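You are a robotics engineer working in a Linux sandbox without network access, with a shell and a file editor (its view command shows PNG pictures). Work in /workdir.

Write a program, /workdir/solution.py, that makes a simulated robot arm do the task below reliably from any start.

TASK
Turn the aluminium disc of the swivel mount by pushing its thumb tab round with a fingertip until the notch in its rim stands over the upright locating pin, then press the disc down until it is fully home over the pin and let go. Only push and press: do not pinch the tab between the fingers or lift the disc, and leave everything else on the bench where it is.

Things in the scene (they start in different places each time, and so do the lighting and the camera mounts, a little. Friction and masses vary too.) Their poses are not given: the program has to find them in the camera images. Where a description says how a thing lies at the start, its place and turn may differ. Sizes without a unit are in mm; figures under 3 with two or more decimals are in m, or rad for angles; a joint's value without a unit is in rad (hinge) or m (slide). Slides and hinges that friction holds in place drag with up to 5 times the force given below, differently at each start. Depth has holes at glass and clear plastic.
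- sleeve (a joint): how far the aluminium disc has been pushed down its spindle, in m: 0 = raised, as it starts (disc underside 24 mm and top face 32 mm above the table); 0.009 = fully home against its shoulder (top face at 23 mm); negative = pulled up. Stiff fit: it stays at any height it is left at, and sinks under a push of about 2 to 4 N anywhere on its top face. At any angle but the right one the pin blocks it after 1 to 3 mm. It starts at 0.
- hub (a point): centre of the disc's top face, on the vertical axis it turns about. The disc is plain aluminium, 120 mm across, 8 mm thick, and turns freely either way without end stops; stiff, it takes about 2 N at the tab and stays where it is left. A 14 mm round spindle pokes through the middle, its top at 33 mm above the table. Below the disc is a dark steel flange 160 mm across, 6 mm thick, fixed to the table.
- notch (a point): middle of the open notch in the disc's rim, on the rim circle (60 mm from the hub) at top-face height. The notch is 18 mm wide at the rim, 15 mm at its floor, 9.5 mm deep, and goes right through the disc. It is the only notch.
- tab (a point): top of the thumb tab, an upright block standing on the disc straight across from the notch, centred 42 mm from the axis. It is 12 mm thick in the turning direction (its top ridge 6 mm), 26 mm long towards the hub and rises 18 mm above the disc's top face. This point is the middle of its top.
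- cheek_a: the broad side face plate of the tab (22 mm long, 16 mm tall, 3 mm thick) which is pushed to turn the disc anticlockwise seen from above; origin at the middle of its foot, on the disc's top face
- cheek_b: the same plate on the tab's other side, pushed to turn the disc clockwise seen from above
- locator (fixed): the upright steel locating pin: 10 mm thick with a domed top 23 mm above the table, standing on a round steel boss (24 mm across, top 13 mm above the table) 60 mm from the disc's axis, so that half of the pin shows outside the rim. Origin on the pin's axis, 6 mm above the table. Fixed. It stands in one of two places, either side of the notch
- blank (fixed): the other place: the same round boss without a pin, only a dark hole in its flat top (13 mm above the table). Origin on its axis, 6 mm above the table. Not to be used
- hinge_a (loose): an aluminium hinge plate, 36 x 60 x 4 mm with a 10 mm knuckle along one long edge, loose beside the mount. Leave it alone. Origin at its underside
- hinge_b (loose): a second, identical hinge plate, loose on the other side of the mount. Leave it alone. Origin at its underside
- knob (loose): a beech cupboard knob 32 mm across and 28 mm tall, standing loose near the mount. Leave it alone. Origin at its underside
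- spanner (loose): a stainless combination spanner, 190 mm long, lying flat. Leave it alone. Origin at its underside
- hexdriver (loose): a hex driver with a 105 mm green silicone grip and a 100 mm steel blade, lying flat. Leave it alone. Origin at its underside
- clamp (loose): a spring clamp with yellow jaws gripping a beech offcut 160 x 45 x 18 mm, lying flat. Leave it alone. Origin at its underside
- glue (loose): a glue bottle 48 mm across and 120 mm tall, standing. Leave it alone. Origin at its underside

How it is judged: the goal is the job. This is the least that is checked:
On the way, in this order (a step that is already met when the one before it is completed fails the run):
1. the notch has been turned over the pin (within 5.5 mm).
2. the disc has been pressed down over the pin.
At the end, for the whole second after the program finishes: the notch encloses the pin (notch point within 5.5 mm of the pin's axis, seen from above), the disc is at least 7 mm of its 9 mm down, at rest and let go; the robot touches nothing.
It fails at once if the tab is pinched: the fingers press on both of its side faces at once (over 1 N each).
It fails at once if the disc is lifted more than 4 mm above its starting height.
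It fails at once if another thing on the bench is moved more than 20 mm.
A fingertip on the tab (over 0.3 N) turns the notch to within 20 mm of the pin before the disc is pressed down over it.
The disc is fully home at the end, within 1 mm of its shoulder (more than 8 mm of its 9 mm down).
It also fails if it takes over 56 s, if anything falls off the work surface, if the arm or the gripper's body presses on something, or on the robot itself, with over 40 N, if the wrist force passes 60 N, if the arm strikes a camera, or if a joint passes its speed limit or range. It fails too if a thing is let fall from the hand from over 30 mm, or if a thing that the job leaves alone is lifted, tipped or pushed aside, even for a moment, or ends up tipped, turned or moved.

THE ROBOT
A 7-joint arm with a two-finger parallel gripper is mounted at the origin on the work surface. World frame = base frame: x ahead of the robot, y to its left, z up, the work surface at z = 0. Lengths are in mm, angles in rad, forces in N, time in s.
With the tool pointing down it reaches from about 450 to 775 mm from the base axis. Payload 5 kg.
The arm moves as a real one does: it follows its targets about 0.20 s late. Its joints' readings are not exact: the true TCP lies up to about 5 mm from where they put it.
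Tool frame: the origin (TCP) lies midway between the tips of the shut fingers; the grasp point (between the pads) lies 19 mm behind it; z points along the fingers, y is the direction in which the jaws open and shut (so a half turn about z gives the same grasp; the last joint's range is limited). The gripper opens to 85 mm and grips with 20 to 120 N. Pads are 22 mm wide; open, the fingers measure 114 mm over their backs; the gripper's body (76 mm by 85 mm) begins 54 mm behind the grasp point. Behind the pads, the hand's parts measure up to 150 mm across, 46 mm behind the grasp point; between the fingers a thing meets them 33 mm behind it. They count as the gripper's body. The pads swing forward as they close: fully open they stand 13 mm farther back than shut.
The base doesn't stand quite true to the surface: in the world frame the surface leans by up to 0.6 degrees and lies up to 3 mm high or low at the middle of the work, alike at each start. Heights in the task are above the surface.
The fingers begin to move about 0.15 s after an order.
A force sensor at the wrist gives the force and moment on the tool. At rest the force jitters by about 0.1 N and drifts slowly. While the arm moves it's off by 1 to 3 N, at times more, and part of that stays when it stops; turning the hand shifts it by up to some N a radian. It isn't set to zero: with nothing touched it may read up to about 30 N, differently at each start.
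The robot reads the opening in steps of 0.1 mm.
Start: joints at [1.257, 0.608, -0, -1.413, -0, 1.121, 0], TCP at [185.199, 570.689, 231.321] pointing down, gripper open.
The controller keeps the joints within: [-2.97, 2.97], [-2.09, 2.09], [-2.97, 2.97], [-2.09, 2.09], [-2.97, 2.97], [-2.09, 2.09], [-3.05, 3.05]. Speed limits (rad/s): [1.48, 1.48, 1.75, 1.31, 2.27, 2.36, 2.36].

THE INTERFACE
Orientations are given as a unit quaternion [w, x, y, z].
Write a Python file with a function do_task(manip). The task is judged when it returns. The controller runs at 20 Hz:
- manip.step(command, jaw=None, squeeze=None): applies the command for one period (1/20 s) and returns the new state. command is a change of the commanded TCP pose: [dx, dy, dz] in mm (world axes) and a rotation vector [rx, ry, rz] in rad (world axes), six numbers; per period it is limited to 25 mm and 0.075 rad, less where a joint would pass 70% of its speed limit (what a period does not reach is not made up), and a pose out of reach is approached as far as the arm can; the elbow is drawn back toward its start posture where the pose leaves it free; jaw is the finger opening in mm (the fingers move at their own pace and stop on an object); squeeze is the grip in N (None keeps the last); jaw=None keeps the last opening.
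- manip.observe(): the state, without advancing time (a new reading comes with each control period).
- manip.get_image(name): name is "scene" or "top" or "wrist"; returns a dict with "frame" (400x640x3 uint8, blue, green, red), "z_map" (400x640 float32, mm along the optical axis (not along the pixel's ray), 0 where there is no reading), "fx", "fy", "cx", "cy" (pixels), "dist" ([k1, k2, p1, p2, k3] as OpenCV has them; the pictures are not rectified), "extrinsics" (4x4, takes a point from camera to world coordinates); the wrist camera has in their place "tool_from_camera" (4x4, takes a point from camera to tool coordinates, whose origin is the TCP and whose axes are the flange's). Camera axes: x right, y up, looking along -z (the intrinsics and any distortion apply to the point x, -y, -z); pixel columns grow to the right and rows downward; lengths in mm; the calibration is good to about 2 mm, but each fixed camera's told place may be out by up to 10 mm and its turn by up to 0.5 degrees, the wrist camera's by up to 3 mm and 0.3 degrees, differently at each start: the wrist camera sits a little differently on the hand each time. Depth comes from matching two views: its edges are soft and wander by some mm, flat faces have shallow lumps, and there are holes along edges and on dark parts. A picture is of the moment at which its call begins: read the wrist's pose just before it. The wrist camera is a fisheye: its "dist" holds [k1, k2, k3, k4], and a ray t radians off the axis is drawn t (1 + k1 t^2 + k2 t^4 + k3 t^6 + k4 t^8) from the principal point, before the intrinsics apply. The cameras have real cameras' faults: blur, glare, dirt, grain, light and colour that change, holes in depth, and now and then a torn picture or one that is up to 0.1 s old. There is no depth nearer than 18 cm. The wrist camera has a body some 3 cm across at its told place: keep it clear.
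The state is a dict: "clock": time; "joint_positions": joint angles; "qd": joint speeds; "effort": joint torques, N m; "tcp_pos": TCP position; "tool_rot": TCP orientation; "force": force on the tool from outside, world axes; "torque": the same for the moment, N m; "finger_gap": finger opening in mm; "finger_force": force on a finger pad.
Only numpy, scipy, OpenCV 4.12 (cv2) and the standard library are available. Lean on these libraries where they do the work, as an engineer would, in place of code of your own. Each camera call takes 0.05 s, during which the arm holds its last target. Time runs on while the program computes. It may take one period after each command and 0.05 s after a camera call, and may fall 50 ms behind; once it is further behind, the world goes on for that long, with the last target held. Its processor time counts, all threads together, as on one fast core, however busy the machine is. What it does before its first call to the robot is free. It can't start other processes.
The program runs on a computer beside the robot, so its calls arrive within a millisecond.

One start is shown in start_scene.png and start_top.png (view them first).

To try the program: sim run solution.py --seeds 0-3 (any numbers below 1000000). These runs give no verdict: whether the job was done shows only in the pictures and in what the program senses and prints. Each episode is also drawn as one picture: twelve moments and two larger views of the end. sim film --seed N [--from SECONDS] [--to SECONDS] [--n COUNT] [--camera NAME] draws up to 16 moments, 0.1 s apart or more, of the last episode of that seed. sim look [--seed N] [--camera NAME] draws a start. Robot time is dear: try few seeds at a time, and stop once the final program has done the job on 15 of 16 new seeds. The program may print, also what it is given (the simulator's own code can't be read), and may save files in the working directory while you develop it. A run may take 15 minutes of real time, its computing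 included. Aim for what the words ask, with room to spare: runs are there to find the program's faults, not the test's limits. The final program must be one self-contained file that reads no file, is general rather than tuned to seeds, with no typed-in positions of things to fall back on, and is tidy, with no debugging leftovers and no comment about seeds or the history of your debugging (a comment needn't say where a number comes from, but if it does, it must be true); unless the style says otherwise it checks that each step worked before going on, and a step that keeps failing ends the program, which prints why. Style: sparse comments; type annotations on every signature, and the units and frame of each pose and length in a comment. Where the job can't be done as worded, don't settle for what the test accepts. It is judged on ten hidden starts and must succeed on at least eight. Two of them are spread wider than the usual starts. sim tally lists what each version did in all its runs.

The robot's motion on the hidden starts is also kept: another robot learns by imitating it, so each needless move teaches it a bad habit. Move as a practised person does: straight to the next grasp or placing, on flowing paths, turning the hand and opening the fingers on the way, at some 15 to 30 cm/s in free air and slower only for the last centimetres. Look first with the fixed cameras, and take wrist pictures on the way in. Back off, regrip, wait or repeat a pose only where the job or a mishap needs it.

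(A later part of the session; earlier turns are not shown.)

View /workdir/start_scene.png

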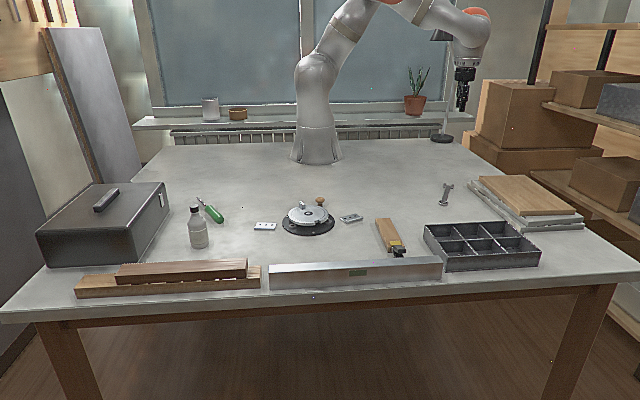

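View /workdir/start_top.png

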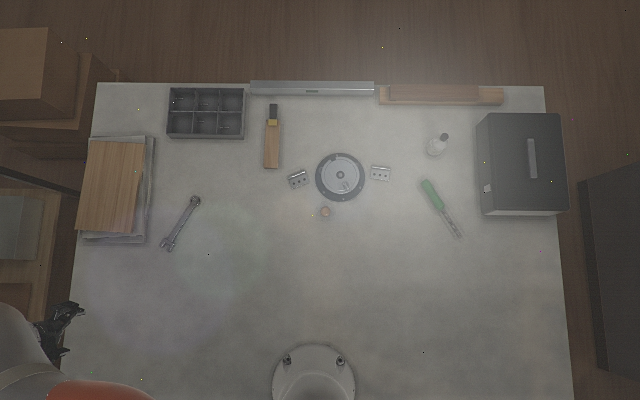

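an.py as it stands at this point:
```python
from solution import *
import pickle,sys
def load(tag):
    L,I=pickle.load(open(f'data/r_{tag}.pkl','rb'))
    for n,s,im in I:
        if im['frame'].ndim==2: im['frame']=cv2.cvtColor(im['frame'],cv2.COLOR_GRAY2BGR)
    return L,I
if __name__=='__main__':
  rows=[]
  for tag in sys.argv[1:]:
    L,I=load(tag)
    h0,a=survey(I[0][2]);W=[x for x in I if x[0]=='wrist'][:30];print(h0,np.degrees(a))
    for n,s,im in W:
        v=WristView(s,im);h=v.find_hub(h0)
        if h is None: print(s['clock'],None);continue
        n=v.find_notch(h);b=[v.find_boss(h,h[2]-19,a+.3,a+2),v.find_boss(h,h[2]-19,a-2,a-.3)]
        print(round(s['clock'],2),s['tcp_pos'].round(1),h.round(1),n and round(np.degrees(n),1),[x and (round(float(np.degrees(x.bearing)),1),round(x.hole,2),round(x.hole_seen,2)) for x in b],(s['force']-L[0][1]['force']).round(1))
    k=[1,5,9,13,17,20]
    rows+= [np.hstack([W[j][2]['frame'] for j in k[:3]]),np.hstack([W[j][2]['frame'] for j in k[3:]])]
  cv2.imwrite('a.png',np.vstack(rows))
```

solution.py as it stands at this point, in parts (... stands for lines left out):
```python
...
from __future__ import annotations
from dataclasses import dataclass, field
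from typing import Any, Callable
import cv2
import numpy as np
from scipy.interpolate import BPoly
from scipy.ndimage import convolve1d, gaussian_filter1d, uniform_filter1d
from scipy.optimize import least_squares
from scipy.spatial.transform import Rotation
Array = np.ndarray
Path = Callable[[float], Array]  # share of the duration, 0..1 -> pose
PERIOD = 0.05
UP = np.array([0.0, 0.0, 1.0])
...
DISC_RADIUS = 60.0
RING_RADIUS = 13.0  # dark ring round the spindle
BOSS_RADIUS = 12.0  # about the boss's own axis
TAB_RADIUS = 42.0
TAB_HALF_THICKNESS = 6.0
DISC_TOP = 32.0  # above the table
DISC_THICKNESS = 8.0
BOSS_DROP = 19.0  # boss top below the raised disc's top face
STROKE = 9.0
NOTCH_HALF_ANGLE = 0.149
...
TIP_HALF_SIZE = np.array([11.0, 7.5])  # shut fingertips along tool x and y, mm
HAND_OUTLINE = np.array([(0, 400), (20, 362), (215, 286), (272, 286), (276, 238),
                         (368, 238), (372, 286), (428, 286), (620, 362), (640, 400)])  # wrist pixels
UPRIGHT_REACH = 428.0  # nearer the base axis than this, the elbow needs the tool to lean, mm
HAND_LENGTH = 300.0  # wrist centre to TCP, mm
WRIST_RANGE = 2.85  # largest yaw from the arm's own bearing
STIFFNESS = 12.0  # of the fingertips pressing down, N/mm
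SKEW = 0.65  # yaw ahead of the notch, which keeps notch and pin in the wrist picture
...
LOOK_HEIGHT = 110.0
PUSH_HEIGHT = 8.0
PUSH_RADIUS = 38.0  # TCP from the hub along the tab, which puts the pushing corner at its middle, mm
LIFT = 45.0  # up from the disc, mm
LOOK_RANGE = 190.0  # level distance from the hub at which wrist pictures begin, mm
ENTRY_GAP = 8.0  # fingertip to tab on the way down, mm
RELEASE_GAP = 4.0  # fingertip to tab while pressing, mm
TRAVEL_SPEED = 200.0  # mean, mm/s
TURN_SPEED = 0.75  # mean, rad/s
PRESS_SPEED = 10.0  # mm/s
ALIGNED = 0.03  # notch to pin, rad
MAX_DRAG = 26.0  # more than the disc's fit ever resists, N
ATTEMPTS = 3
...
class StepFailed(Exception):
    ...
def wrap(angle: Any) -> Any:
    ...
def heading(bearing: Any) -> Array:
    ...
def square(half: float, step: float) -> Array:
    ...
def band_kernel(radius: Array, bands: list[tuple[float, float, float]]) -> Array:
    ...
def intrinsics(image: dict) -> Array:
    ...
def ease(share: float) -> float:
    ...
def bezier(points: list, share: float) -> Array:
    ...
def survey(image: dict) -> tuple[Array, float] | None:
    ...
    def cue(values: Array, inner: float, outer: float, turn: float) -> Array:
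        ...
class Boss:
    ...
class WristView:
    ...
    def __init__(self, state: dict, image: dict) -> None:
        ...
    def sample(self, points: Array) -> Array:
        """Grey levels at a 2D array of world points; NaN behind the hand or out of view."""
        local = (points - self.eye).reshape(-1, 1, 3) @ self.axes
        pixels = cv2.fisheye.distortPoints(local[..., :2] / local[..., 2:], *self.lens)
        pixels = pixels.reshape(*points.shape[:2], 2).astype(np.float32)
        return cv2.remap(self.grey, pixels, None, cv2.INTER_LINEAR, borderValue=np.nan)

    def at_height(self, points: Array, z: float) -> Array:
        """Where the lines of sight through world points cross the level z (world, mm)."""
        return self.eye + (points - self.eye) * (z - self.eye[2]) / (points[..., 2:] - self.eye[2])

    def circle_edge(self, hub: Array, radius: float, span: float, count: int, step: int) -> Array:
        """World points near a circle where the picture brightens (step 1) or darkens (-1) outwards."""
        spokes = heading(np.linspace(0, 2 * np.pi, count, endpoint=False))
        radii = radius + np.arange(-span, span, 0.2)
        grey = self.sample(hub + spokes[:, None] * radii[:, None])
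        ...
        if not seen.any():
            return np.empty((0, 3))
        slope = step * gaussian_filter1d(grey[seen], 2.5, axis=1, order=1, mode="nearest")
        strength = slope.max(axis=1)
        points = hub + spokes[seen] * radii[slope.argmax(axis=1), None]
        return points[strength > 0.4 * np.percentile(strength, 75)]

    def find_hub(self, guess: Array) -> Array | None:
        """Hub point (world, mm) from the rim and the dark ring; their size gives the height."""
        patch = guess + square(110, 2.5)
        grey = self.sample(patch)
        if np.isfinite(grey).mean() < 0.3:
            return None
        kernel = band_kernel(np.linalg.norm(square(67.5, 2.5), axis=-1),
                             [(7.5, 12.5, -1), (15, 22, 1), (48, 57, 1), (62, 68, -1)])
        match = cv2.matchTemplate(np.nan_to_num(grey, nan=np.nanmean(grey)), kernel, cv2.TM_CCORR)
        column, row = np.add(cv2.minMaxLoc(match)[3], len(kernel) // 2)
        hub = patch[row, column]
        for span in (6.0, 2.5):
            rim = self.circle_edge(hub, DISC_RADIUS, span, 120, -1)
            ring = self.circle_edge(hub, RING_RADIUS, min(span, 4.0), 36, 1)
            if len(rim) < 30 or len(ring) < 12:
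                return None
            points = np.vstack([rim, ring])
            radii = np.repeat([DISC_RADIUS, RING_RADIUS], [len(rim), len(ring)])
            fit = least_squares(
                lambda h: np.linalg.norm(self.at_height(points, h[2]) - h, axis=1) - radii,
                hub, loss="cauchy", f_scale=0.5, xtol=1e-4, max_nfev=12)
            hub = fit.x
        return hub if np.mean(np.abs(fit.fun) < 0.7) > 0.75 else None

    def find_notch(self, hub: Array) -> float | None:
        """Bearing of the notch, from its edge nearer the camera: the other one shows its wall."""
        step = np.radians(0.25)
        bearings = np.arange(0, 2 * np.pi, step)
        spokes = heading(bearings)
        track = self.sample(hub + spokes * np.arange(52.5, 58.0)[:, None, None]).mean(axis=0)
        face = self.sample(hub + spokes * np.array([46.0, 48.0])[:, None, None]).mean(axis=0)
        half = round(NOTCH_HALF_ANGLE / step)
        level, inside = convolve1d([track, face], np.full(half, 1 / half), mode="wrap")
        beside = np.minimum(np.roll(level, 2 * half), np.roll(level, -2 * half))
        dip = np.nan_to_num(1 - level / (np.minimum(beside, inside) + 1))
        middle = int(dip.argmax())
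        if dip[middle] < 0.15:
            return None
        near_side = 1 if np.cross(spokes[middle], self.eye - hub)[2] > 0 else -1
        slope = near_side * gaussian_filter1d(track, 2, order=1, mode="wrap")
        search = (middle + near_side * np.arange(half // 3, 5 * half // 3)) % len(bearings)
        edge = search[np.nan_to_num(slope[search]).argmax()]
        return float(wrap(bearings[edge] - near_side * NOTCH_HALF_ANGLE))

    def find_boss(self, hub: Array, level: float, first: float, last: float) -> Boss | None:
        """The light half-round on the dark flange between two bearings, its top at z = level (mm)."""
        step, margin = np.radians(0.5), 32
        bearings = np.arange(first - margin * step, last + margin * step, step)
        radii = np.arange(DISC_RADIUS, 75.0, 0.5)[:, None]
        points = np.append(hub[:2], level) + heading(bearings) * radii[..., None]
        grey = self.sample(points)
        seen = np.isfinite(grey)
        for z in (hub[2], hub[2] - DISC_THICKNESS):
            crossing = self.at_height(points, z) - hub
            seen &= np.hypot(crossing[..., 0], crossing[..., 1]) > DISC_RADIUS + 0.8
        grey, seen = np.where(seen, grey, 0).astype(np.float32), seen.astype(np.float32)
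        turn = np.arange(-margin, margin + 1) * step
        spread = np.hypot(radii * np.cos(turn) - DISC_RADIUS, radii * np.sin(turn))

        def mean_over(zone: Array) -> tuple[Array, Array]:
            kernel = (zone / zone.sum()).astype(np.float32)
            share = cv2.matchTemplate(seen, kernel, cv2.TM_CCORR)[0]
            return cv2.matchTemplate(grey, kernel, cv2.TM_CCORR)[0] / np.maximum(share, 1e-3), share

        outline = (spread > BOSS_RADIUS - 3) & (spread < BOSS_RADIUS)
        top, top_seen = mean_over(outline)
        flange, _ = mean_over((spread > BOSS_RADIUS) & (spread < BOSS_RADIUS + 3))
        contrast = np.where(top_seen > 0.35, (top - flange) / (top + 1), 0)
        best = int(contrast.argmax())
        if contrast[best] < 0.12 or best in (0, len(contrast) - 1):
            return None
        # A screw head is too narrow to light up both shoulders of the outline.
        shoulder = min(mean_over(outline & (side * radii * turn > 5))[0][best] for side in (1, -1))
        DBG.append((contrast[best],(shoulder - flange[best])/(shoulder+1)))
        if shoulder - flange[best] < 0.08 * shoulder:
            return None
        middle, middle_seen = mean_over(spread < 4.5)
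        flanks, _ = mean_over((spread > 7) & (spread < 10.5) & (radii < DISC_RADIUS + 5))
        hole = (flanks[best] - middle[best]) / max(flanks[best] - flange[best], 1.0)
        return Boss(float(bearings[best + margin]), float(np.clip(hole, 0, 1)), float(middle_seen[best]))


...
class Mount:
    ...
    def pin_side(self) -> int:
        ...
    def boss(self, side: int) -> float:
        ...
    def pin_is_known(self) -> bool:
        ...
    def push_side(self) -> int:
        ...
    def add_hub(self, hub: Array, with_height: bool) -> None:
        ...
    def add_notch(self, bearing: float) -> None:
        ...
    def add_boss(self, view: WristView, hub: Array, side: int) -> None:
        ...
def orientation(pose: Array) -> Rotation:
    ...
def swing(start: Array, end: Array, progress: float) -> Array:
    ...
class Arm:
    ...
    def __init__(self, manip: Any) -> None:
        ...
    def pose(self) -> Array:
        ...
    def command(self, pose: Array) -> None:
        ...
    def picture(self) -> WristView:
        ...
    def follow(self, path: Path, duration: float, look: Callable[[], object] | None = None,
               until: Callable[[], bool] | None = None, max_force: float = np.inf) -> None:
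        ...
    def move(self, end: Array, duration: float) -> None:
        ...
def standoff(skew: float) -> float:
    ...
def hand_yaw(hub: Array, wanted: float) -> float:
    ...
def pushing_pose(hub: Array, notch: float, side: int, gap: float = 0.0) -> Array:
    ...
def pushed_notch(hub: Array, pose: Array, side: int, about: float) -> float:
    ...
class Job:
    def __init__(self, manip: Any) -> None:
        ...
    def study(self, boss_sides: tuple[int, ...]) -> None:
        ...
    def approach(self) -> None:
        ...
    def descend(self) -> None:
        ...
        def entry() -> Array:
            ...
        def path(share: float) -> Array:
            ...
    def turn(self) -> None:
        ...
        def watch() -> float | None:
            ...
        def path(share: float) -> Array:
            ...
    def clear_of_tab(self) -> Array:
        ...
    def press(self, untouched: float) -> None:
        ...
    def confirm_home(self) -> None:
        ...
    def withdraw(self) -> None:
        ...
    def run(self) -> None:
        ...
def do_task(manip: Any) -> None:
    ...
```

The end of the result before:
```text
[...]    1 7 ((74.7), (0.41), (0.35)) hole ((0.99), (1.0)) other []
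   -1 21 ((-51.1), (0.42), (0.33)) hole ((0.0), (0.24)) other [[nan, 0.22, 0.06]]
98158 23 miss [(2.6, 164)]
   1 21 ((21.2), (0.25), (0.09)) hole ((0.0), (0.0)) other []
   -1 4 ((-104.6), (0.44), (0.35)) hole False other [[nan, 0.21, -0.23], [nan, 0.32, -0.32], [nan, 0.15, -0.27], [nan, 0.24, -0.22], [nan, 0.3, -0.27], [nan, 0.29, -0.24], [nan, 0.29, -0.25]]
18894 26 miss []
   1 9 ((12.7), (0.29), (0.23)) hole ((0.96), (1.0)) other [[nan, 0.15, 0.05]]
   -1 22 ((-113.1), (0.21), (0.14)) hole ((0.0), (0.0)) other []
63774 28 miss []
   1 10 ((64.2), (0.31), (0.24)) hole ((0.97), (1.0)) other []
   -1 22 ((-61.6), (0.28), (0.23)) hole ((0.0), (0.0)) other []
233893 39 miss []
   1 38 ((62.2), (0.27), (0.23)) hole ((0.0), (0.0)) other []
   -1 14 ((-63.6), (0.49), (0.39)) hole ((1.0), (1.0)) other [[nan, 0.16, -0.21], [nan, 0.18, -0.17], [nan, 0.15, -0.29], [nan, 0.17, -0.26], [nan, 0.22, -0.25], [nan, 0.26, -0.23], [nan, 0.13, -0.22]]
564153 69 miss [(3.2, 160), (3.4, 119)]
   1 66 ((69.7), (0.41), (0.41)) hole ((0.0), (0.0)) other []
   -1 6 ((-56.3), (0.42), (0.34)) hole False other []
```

```bash
cd /workdir; sed -i '/DBG/d; s/contrast\[best\] < 0.12/contrast[best] < 0.08/; s/if shoulder - flange\[best\] < 0.08 \* shoulder:/if shoulder - flange[best] < 0.4 * (top[best] - flange[best]):/' solution.py
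cat > t4.py <<'E'
from an import *
import solution
ims=[]
ls=solution.least_squares
def spy(*a,**k):
    r=ls(*a,**k);print('   ',np.round(a[1],1),r.x.round(1),len(r.fun),np.mean(abs(r.fun)<.7).round(2));return r
for tag,ks in(('250477',[1]),('222480',[1,2,3]),('98158',[1]),('564153',[2])):
    solution.least_squares=ls
    L,I=load(tag);h0,a=survey(I[0][2]);solution.least_squares=spy
    for k in ks:
        n,s,im=I[k];print(tag,k,h0.round(1));WristView(s,im).find_hub(h0);ims.append(im['frame'])
cv2.imwrite('a.png',np.vstack([np.hstack(ims[:3]),np.hstack(ims[3:])]))
E
python3 t4.py
```

View /workdir/a.png

```text
250477 1 [589.3 214.2  35.3]
    [581.8 214.2  35.3] [582.1 216.4  36.9] 117 0.62
    [582.1 216.4  36.9] [582.1 216.3  36.8] 118 0.59
222480 1 [ 588.7 -167.1   36.7]
    [ 588.7 -159.6   36.7] [ 589.8 -160.3   36.2] 112 0.53
    [ 589.8 -160.3   36.2] [ 590.  -161.5   35. ] 110 0.74
222480 2 [ 588.7 -167.1   36.7]
    [ 591.2 -159.6   36.7] [ 590.7 -161.3   35.3] 123 0.67
    [ 590.7 -161.3   35.3] [ 590.8 -161.6   35.1] 123 0.67
222480 3 [ 588.7 -167.1   36.7]
    [ 591.2 -162.1   36.7] [ 591.6 -161.3   34.9] 143 0.75
    [ 591.6 -161.3   34.9] [ 591.6 -161.3   35. ] 151 0.75
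98158 1 [578.4  11.   24.7]
    [583.4   6.   24.7] [582.9   9.   30.3] 130 0.65
    [582.9   9.   30.3] [582.9   8.8  30.1] 130 0.67
564153 2 [ 453.1 -194.3   21.5]
    [ 460.6 -199.3   21.5] [ 463.2 -194.5   32.1] 110 0.56
    [ 463.2 -194.5   32.1] [ 463.2 -194.4   32.2] 110 0.6
```

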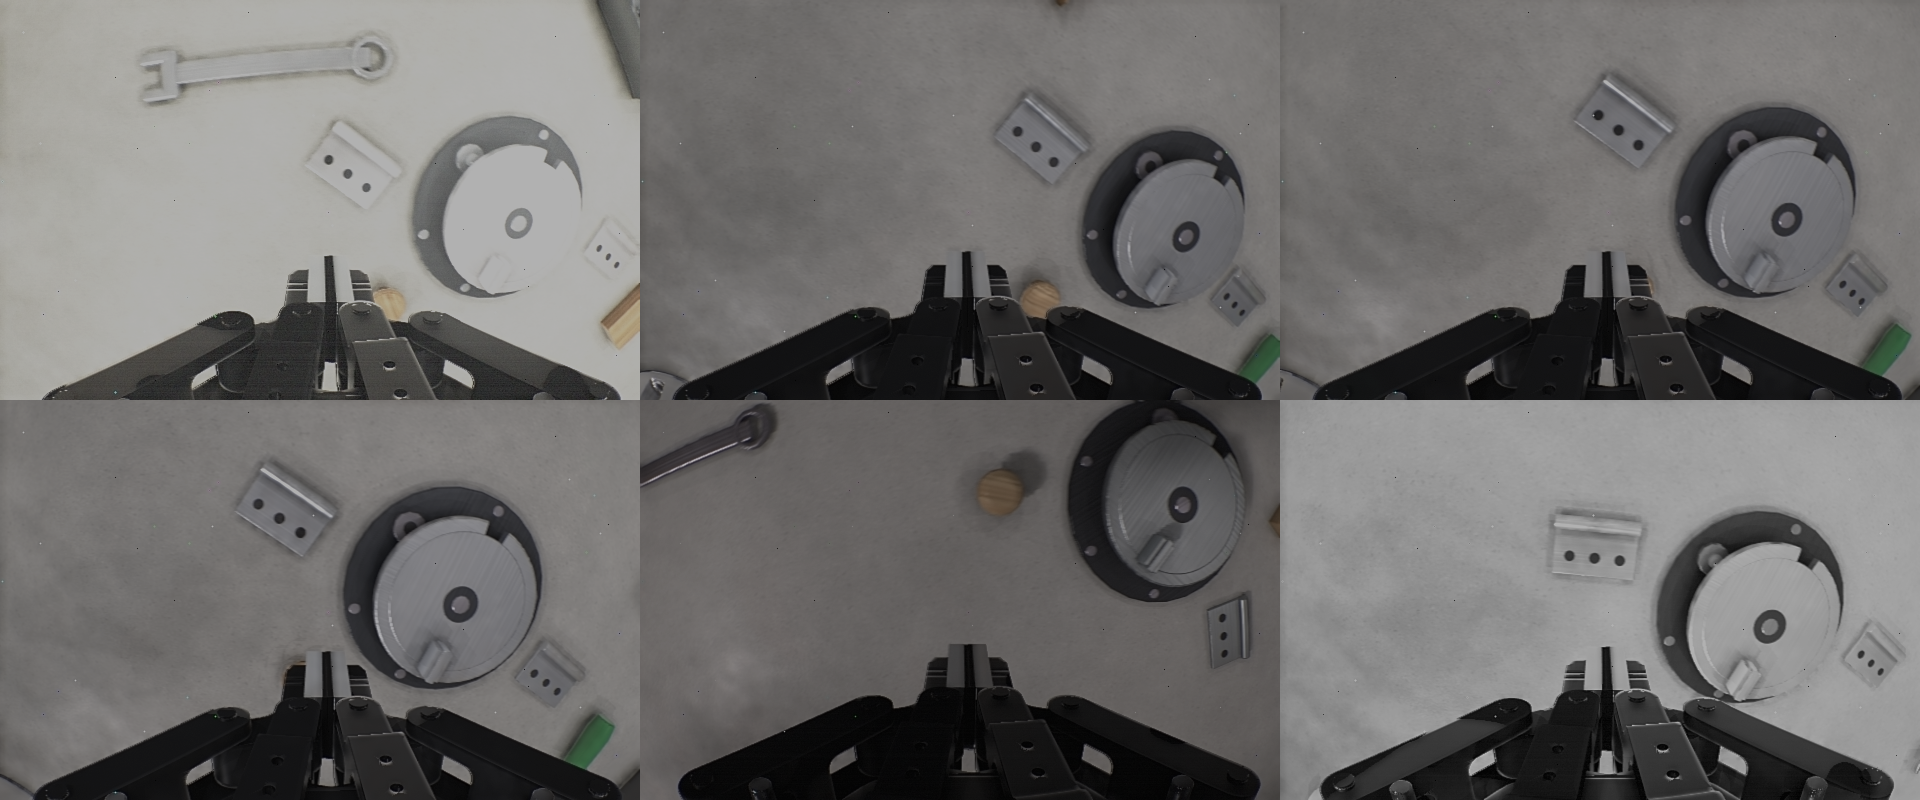

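```bash
cd /workdir; python3 - <<'E'
s=open('solution.py').read()
def rep(a,b):
    global s
    assert s.count(a)==1,a
    s=s.replace(a,b)
a=s.index("        for span in (6.0, 2.5):");b=s.index("    def find_notch")
s=s[:a]+'''        for span in (6.0, 4.0):
            rim = self.circle_edge(hub, DISC_RADIUS, span, 120, -1)
            ring = self.circle_edge(hub, RING_RADIUS, 4.0, 36, 1)
            if len(rim) < 30 or len(ring) < 12:
                return None
            fit = least_squares(self.misfit, hub, args=(rim, ring), loss="cauchy", f_scale=0.5,
                                xtol=1e-4, max_nfev=12)
            hub = fit.x
        return hub if np.mean(np.abs(fit.fun) < 0.8) > 0.7 else None

'''+s[b:]
rep('''    def at_height(self, points: Array, z: float) -> Array:
        """Where the lines of sight through world points cross the level z (world, mm)."""
        return self.eye + (points - self.eye) * (z - self.eye[2]) / (points[..., 2:] - self.eye[2])
''','''    def radius_at(self, points: Array, hub: Array, drop: float = 0.0) -> Array:
        """How far (mm) from the axis the sight lines to world points pass, `drop` mm below the hub."""
        sight = points - self.eye
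        offset = self.eye - hub + sight * (hub[2] - drop - self.eye[2]) / sight[..., 2:]
        return np.hypot(offset[..., 0], offset[..., 1])
''')
rep('''    def find_hub(''','''    def misfit(self, hub: Array, rim: Array, ring: Array) -> Array:
        """Radial errors (mm) of edge points. Where the disc's wall shows, either of its edges counts."""
        upper = self.radius_at(rim, hub) - DISC_RADIUS
        outline = np.minimum(upper, self.radius_at(rim, hub, DISC_THICKNESS) - DISC_RADIUS)
        return np.append(np.where(np.abs(upper) < np.abs(outline), upper, outline),
                         self.radius_at(ring, hub) - RING_RADIUS)

    def find_hub(''')
rep('''        for z in (hub[2], hub[2] - DISC_THICKNESS):
            crossing = self.at_height(points, z) - hub
            seen &= np.hypot(crossing[..., 0], crossing[..., 1]) > DISC_RADIUS + 0.8
''','''        for drop in (0.0, DISC_THICKNESS):
            seen &= self.radius_at(points, hub, drop) > DISC_RADIUS + 0.8
''')
open('solution.py','w').write(s)
E
python3 t4.py; cat solution.py part_log.py > dev.py; sim run dev.py --seeds 4-8
```

```text
250477 1 [589.3 214.2  35.3]
    [581.8 214.2  35.3] [583.4 213.1  34.4] 117 0.76
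    [583.4 213.1  34.4] [583.5 212.9  34.4] 116 0.78
222480 1 [ 588.7 -167.1   36.7]
    [ 588.7 -159.6   36.7] [ 590.  -161.9   34.5] 112 0.95
    [ 590.  -161.9   34.5] [ 590.2 -162.5   34. ] 112 0.93
222480 2 [ 588.7 -167.1   36.7]
    [ 591.2 -159.6   36.7] [ 590.9 -162.4   34.2] 123 0.93
    [ 590.9 -162.4   34.2] [ 590.8 -162.4   34.2] 123 0.92
222480 3 [ 588.7 -167.1   36.7]
    [ 591.2 -162.1   36.7] [ 591.5 -162.6   33.5] 143 0.87
    [ 591.5 -162.6   33.5] [ 591.6 -162.7   33.5] 150 0.86
98158 1 [578.4  11.   24.7]
    [583.4   6.   24.7] [583.2   7.8  28.9] 130 0.81
    [583.2   7.8  28.9] [583.2   7.9  28.9] 130 0.82
564153 2 [ 453.1 -194.3   21.5]
    [ 460.6 -199.3   21.5] [ 462.8 -196.2   30.2] 110 0.94
    [ 462.8 -196.2   30.2] [ 462.8 -196.1   30.3] 108 0.94
seed 4: ran (11.4 s)
  peaks (forces smoothed over 0.04 s; joint_speed as a share of its limit): {'wrist_N': 21.31, 'joint_speed': 0.47}
  printed:
    notch 0.3 mm from the pin
    disc home, seen 9.0 mm down
    tag 564153
seed 5: ran (10.0 s)
  peaks (forces smoothed over 0.04 s; joint_speed as a share of its limit): {'wrist_N': 21.28, 'joint_speed': 0.35}
  printed:
    notch 0.5 mm from the pin
    disc home, seen 8.7 mm down
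    tag 98158
seed 6: ran (10.9 s, 0.05 s of it while the program computed)
  peaks (forces smoothed over 0.04 s; joint_speed as a share of its limit): {'wrist_N': 19.35, 'joint_speed': 0.46}
  printed:
    notch 0.2 mm from the pin
    disc home, seen 9.0 mm down
    tag 233893
seed 7: ran (10.0 s)
  peaks (forces smoothed over 0.04 s; joint_speed as a share of its limit): {'wrist_N': 18.05, 'joint_speed': 0.36}
  printed:
    notch 0.4 mm from the pin
    disc home, seen 9.0 mm down
    tag 131841
seed 8: ran (10.5 s)
  peaks (forces smoothed over 0.04 s; joint_speed as a share of its limit): {'wrist_N': 17.15, 'joint_speed': 0.36}
  printed:
    notch 0.8 mm from the pin
    disc home, seen 9.0 mm down
    tag 13979
seed 4 drawn, picture: /workdir/pics/film_22_4.png
seed 5 drawn, picture: /workdir/pics/film_22_5.png
seed 6 drawn, picture: /workdir/pics/film_22_6.png
seed 7 drawn, picture: /workdir/pics/film_22_7.png
seed 8 drawn, picture: /workdir/pics/film_22_8.png
5 run
```

```bash
cd /workdir; cat > t5.py <<'E'
from an import *
rows=[];ends=[]
for tag in sys.argv[1:]:
    L,I=load(tag);t=np.array([s['clock'] for c,s in L]);P=np.array([s['tcp_pos'] for c,s in L]);F=np.array([s['force'] for c,s in L]);F-=F[0]
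    X=np.array([Rotation.from_quat(s['tool_rot'],scalar_first=True).as_matrix()[:,0] for c,s in L]);y=np.unwrap(np.arctan2(X[:,1],X[:,0]))
    v=np.linalg.norm(np.diff(P,axis=0),axis=1)/np.diff(t);w=np.diff(y)/np.diff(t)
    im=np.full((300,1100,3),255,'u1')
    for k in range(12):cv2.line(im,(k*100,0),(k*100,300),(220,)*3)
    for k in range(4):cv2.line(im,(0,k*75+65),(1100,k*75+65),(220,)*3)
    for tt,val,col in((t[1:],v*.75,(0,0,0)),(t,P[:,2]*.75,(255,0,0)),(t,F[:,2]*7.5,(0,0,255)),(t,np.hypot(F[:,0],F[:,1])*7.5,(0,150,255)),(t[1:],140+w*75,(0,150,0))):
        cv2.polylines(im,[np.c_[tt*100,290-val].astype('i4')],False,col,1,cv2.LINE_AA)
    e=cv2.resize(I[-1][2]['frame'],(480,300));rows.append(np.hstack([im,e]))
    C=P[0]+np.cumsum([c[:3] for c,s in L],0);print(tag,'end drift',(P[-1]-C[-1]).round(1),'minr',np.hypot(P[:,0],P[:,1]).min().round(),'t0',t[0],'vmax',v.max().round())
cv2.imwrite('a.png',np.vstack(rows))
E
python3 t5.py 564153 98158 233893 131841 13979
```

View /workdir/a.png

```text
564153 end drift [ 0.1 -0.1 -2. ] minr 459.0 t0 0.1 vmax 400.0
98158 end drift [ 0.1  0.  -2. ] minr 542.0 t0 0.1 vmax 352.0
233893 end drift [ 0.1 -0.  -2. ] minr 432.0 t0 0.15 vmax 400.0
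131841 end drift [ 0.1  0.1 -2. ] minr 430.0 t0 0.1 vmax 350.0
13979 end drift [ 0.1  0.  -2. ] minr 574.0 t0 0.1 vmax 322.0
```

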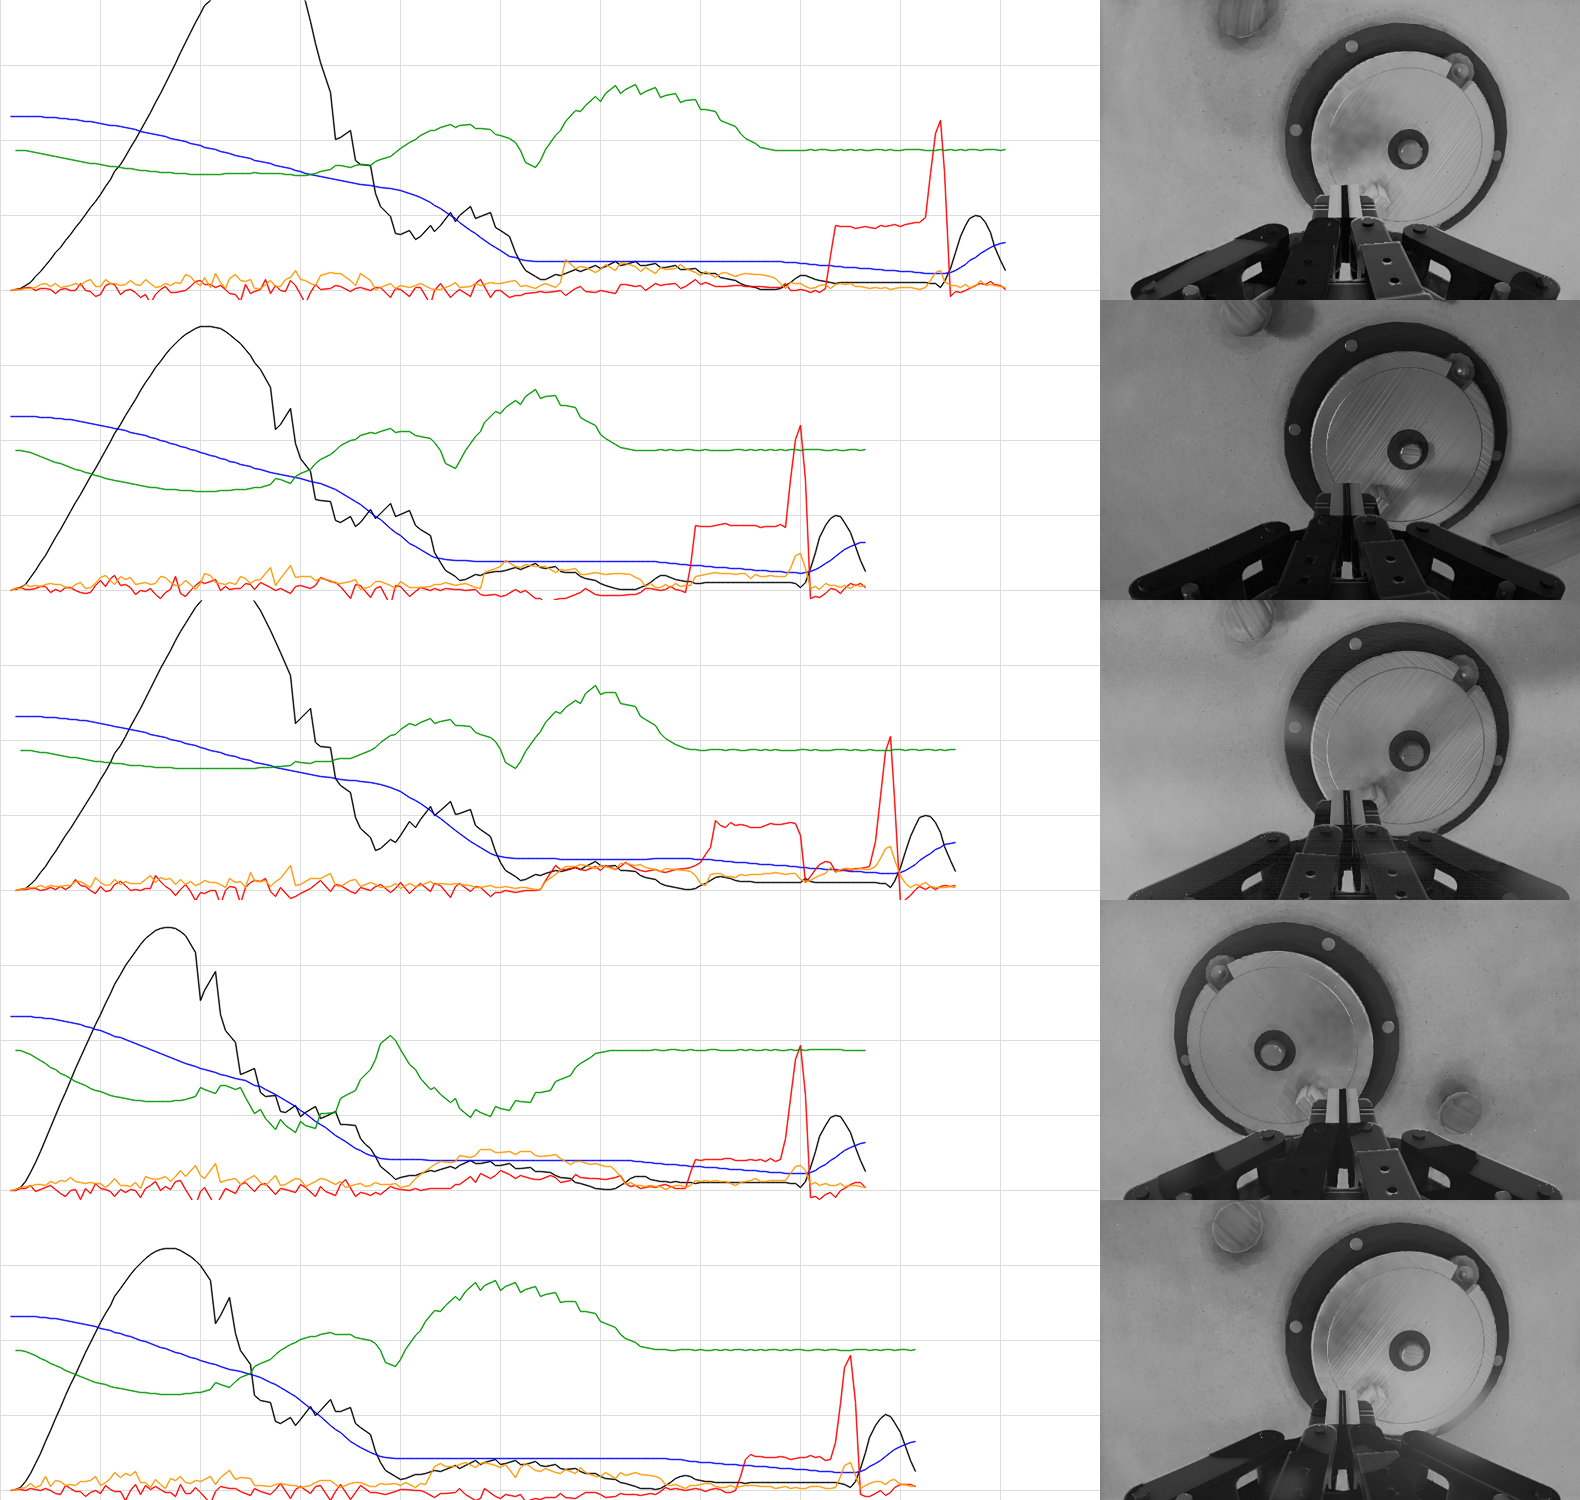

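```bash
cd /workdir; cat > t6.py <<'E'
from an import *
L,I=load(sys.argv[1]);h0,a=survey(I[0][2]);t0=float(sys.argv[2])
for n,s,im in I[1:]:
    if s['clock']>t0:
        v=WristView(s,im);h=v.find_hub(h0);n=v.find_notch(h);X=Rotation.from_quat(s['tool_rot'],scalar_first=True).as_matrix()[:,0]
        print(s['clock'],h.round(1),n and np.degrees([n,n-pushed_notch(h,np.append(s['tcp_pos'],np.arctan2(X[1],X[0])),1,n)]).round(1))
for c,s in L:
    if s['clock']>t0: print(round(s['clock'],2),s['tcp_pos'].round(1),(s['force']-L[0][1]['force']).round(1),(s['torque']-L[0][1]['torque']).round(2),s['finger_gap'],round(s['finger_force'],1))
cv2.imwrite('a.png',np.hstack([cv2.resize(I[k][2]['frame'][170:400,200:460],None,fx=2.5,fy=2.5) for k in(-8,-2,-1)]))
E
python3 t6.py 233893 5.0; sim film --seed 6 --from 6.8 --to 9 --n 6 --camera wrist
```

```text
5.05 [ 467.9 -101.2   33.5] [21.  11.1]
5.25 [ 467.9 -101.2   33.5] [21.   8.4]
5.45 [ 468.  -101.1   33.5] [21.2  2.5]
5.65 [ 468.2 -101.    33.6] [26.7  0.9]
5.85 [ 468.4 -100.9   33.6] [35.   1.1]
6.05 [ 468.6 -100.7   33.6] [44.7  1.4]
6.25 [ 468.6 -100.5   33.6] [53.   1.6]
6.45 [ 468.7 -100.4   33.6] [58.7  1.5]
6.65 [ 468.7 -100.3   33.6] [62.   1.8]
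6.75 [ 468.7 -100.3   33.6] [62.2  1.5]
9.55 [ 468.8 -100.2   24.4] [60.7  5.2]
5.05 [422.9 -90.1  43.3] [-0.4  0.1 -0.1] [ 0.    0.01 -0.06] 0.0 0.0
5.15 [423.9 -90.9  42.1] [ 0.2 -0.  -0.3] [-0.01  0.   -0.08] 0.0 0.0
5.2 [424.2 -91.4  41.8] [-0.3 -0.  -0.2] [-0.01  0.01 -0.07] 0.0 0.0
5.25 [424.5 -92.   41.6] [-0.3  0.2 -0.1] [ 0.01 -0.01 -0.08] 0.0 0.0
5.35 [425.  -93.9  41.4] [ 0.  -0.  -0.1] [-0.01  0.01 -0.08] 0.0 0.0
5.4 [425.1 -94.9  41.4] [0.1 0.  0.1] [ 0.01  0.   -0.07] 0.0 0.0
5.45 [425.1 -96.   41.4] [-0.1  1.1  1.3] [ 0.19  0.07 -0.06] -0.0 0.5
5.55 [425.2 -98.6  41.3] [-0.9  1.9  3.3] [ 0.48  0.19 -0.04] -0.0 1.4
5.6 [425.2 -99.8  41.3] [-1.1  2.3  2.7] [ 0.47  0.19 -0.03] -0.0 1.3
5.65 [ 425.3 -101.1   41.3] [-1.1  3.   2.7] [ 0.47  0.21 -0.04] -0.0 1.3
5.75 [ 425.5 -104.1   41.3] [-2.   2.4  3. ] [ 0.45  0.21 -0.02] -0.0 1.3
5.8 [ 425.7 -105.4   41.3] [-2.1  2.7  2.8] [ 0.5   0.22 -0.02] -0.0 1.3
5.85 [ 426.  -107.    41.3] [-2.   2.5  2.6] [0.52 0.26 0.  ] -0.0 1.3
5.95 [ 426.8 -110.6   41.3] [-1.4  2.6  3.2] [0.46 0.28 0.04] -0.0 1.4
6.0 [ 427.2 -112.2   41.3] [-1.8  2.8  2.6] [0.49 0.26 0.02] -0.0 1.4
6.05 [ 427.7 -113.7   41.3] [-1.7  2.6  3.3] [0.5  0.25 0.05] -0.0 1.4
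6.15 [ 428.9 -116.8   41.3] [-1.4  2.4  2.7] [0.48 0.2  0.09] -0.0 1.4
6.2 [ 429.4 -118.    41.3] [-2.   3.   3.2] [0.52 0.18 0.07] -0.0 1.3
6.25 [ 430.  -119.1   41.3] [-1.7  3.2  3.7] [0.54 0.21 0.09] -0.0 1.3
6.35 [ 431.2 -121.3   41.3] [-1.5  2.9  2.9] [0.53 0.18 0.1 ] -0.0 1.3
6.4 [ 431.7 -122.1   41.3] [-1.9  2.9  2.6] [0.55 0.2  0.08] -0.0 1.3
6.45 [ 432.1 -122.8   41.3] [-1.8  2.4  2.5] [0.54 0.21 0.09] -0.0 1.3
6.55 [ 433.  -124.    41.3] [-1.8  2.   2.8] [0.5  0.21 0.11] -0.0 1.3
6.6 [ 433.3 -124.3   41.4] [-1.4  1.9  2.4] [0.49 0.22 0.11] -0.0 1.3
6.65 [ 433.5 -124.6   41.4] [-2.   2.1  2.3] [0.44 0.25 0.12] -0.0 1.3
6.75 [ 433.7 -124.8   41.3] [-1.7  2.1  2.7] [0.36 0.29 0.1 ] -0.0 1.4
6.85 [ 433.8 -124.8   41.3] [-2.   1.7  2.9] [0.31 0.34 0.11] -0.0 1.4
6.9 [ 433.8 -124.8   41.3] [-2.1  1.4  3. ] [0.26 0.34 0.11] -0.0 1.5
6.95 [ 433.8 -124.7   41.3] [-1.5  1.1  3.3] [0.19 0.23 0.1 ] -0.0 1.6
7.0 [ 433.5 -124.6   41.2] [-0.7  0.4  3.7] [0.06 0.03 0.1 ] -0.0 1.8
7.05 [ 433.2 -124.5   40.9] [ 0.3 -0.5  4.7] [-0.17 -0.23  0.09] 0.0 2.2
7.1 [ 432.8 -124.2   40.5] [ 1.4 -1.5  5.6] [-0.38 -0.49  0.08] 0.0 2.6
7.15 [ 432.4 -123.9   39.9] [ 1.  -1.9  9.2] [-0.42 -0.41  0.07] 0.0 4.4
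7.2 [ 431.9 -123.6   39.2] [ 1.4 -1.7  8.7] [-0.37 -0.46  0.08] 0.0 4.2
7.25 [ 431.6 -123.4   38.5] [ 1.4 -1.2  8.3] [-0.3  -0.51  0.08] 0.0 4.2
7.3 [ 431.3 -123.3   37.8] [ 1.6 -0.9  9. ] [-0.26 -0.51  0.09] 0.0 4.1
7.35 [ 431.2 -123.2   37.2] [ 1.5 -0.9  8.7] [-0.25 -0.53  0.09] 0.0 4.1
7.4 [ 431.1 -123.1   36.6] [ 1.8 -0.9  8.8] [-0.24 -0.54  0.09] 0.0 4.1
7.45 [ 431.  -123.1   36.1] [ 1.7 -0.9  8.6] [-0.23 -0.54  0.09] 0.0 4.1
7.5 [ 431.  -123.1   35.5] [ 1.7 -1.1  8.3] [-0.23 -0.54  0.08] 0.0 4.1
7.55 [ 431.  -123.1   35. ] [ 1.8 -1.1  8.4] [-0.23 -0.55  0.09] 0.0 4.1
7.6 [ 431.  -123.1   34.5] [ 1.8 -1.1  8.4] [-0.23 -0.56  0.09] 0.0 4.1
7.65 [ 431. -123.   34.] [ 2.  -1.   8.5] [-0.24 -0.57  0.09] 0.0 4.1
7.7 [ 431.  -123.1   33.5] [ 2.  -0.8  8.9] [-0.24 -0.57  0.1 ] 0.0 4.2
7.75 [ 431. -123.   33.] [ 2.1 -1.   8.7] [-0.26 -0.58  0.1 ] 0.0 4.2
7.8 [ 431.  -123.    32.5] [ 1.9 -1.1  8.8] [-0.26 -0.57  0.09] 0.0 4.2
7.85 [ 431. -123.   32.] [ 1.9 -0.9  8.8] [-0.27 -0.58  0.09] 0.0 4.2
7.9 [ 431.  -123.1   31.5] [ 1.9 -1.1  8.9] [-0.27 -0.57  0.09] 0.0 4.2
7.95 [ 431.  -123.1   31. ] [ 1.9 -1.1  8.8] [-0.27 -0.58  0.09] 0.0 4.2
8.0 [ 431.  -123.1   30.5] [1.1 0.8 7.3] [0.6  0.58 0.11] -0.0 3.7
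8.05 [ 430.6 -122.9   29.9] [-1.1  0.5  0.9] [0.11 0.08 0.1 ] -0.0 0.4
8.1 [ 430.5 -122.9   29.3] [-1.3  0.3  1.8] [0.1  0.11 0.09] -0.0 0.6
8.15 [ 430.4 -122.9   28.8] [-1.7  0.4  2.7] [0.12 0.18 0.08] -0.0 0.9
8.2 [ 430.4 -122.9   28.3] [-1.9  0.5  3.4] [0.14 0.25 0.08] -0.0 1.2
8.25 [ 430.4 -122.9   27.8] [-2.   1.   3.9] [0.18 0.32 0.09] -0.0 1.6
8.3 [ 430.4 -122.9   27.3] [-2.7  1.2  3.7] [0.31 0.53 0.1 ] -0.0 1.7
8.35 [ 430.3 -122.8   26.8] [-2.   1.1  2.4] [0.24 0.31 0.11] -0.0 1.0
8.4 [ 430.3 -122.8   26.3] [-2.4  1.3  2.6] [0.24 0.37 0.1 ] -0.0 1.2
8.45 [ 430.3 -122.8   25.8] [-2.4  1.4  2.8] [0.23 0.38 0.1 ] -0.0 1.2
8.5 [ 430.3 -122.8   25.3] [-2.5  1.3  2.6] [0.24 0.38 0.1 ] -0.0 1.2
8.55 [ 430.3 -122.8   24.8] [-2.5  1.2  2.9] [0.22 0.38 0.1 ] -0.0 1.2
8.6 [ 430.3 -122.8   24.3] [-2.6  1.3  2.9] [0.23 0.37 0.11] -0.0 1.2
8.65 [ 430.3 -122.8   23.8] [-2.3  1.4  3. ] [0.22 0.38 0.11] -0.0 1.2
8.7 [ 430.3 -122.8   23.3] [-2.3  1.3  3.2] [0.24 0.37 0.11] -0.0 1.2
8.75 [ 430.3 -122.8   22.8] [-3.1  0.7  6.5] [0.11 0.47 0.09] -0.0 2.8
8.8 [ 430.3 -122.9   22.3] [-4.1 -0.3 12.4] [-0.1   0.68  0.08] -0.0 6.3
8.85 [ 430.4 -123.    21.9] [-5.4 -1.3 18.4] [-0.24  0.88  0.08] -0.0 9.3
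8.9 [ 430.4 -123.    21.7] [-5.5 -1.6 20.4] [-0.26  0.91  0.09] -0.0 10.7
8.95 [ 430.4 -123.    22.3] [-4.1  0.2 12.2] [-0.01  0.63  0.1 ] -0.0 7.0
9.0 [ 430.4 -122.9   23.8] [-1.3  1.5 -1.8] [0.19 0.25 0.11] -0.0 0.7
9.05 [ 430.3 -122.9   26.3] [-0.8  0.  -1.3] [0.06 0.11 0.09] -0.0 0.3
9.1 [ 430.4 -122.9   29.9] [-0.4  0.1 -0.8] [ 0.02 -0.01  0.08] -0.0 0.0
9.15 [ 430.5 -122.9   34.2] [-0.7  0.3  0. ] [ 0.01 -0.01  0.09] 0.0 0.0
9.2 [ 430.5 -122.9   39. ] [-0.2 -0.6  0.5] [ 0.01 -0.    0.08] 0.0 0.0
9.25 [ 430.6 -122.9   44. ] [-0.6 -0.7  0.1] [ 0.01 -0.01  0.1 ] 0.0 0.0
9.3 [ 430.6 -123.    48.9] [ 0.5 -0.1  0.5] [ 0.   -0.01  0.09] 0.0 0.0
9.35 [ 430.6 -123.    53.4] [0.2 0.2 0. ] [ 0.02 -0.    0.09] 0.0 0.0
9.4 [ 430.6 -123.    57.2] [ 0.3 -0.1  0.4] [ 0.01 -0.    0.09] 0.0 0.0
9.45 [ 430.6 -123.    60.1] [-0.3  0.   0.6] [0.01 0.01 0.09] 0.0 0.0
9.5 [ 430.6 -123.    62.1] [-0.4 -0.1  0.4] [0.01 0.   0.09] 0.0 0.0
9.55 [ 430.6 -122.9   63.3] [-0.3  0.2  0.6] [ 0.01 -0.02  0.1 ] 0.0 0.0
picture: /workdir/pics/part_0_6.png
```

View /workdir/a.png

View /workdir/pics/part_0_6.png

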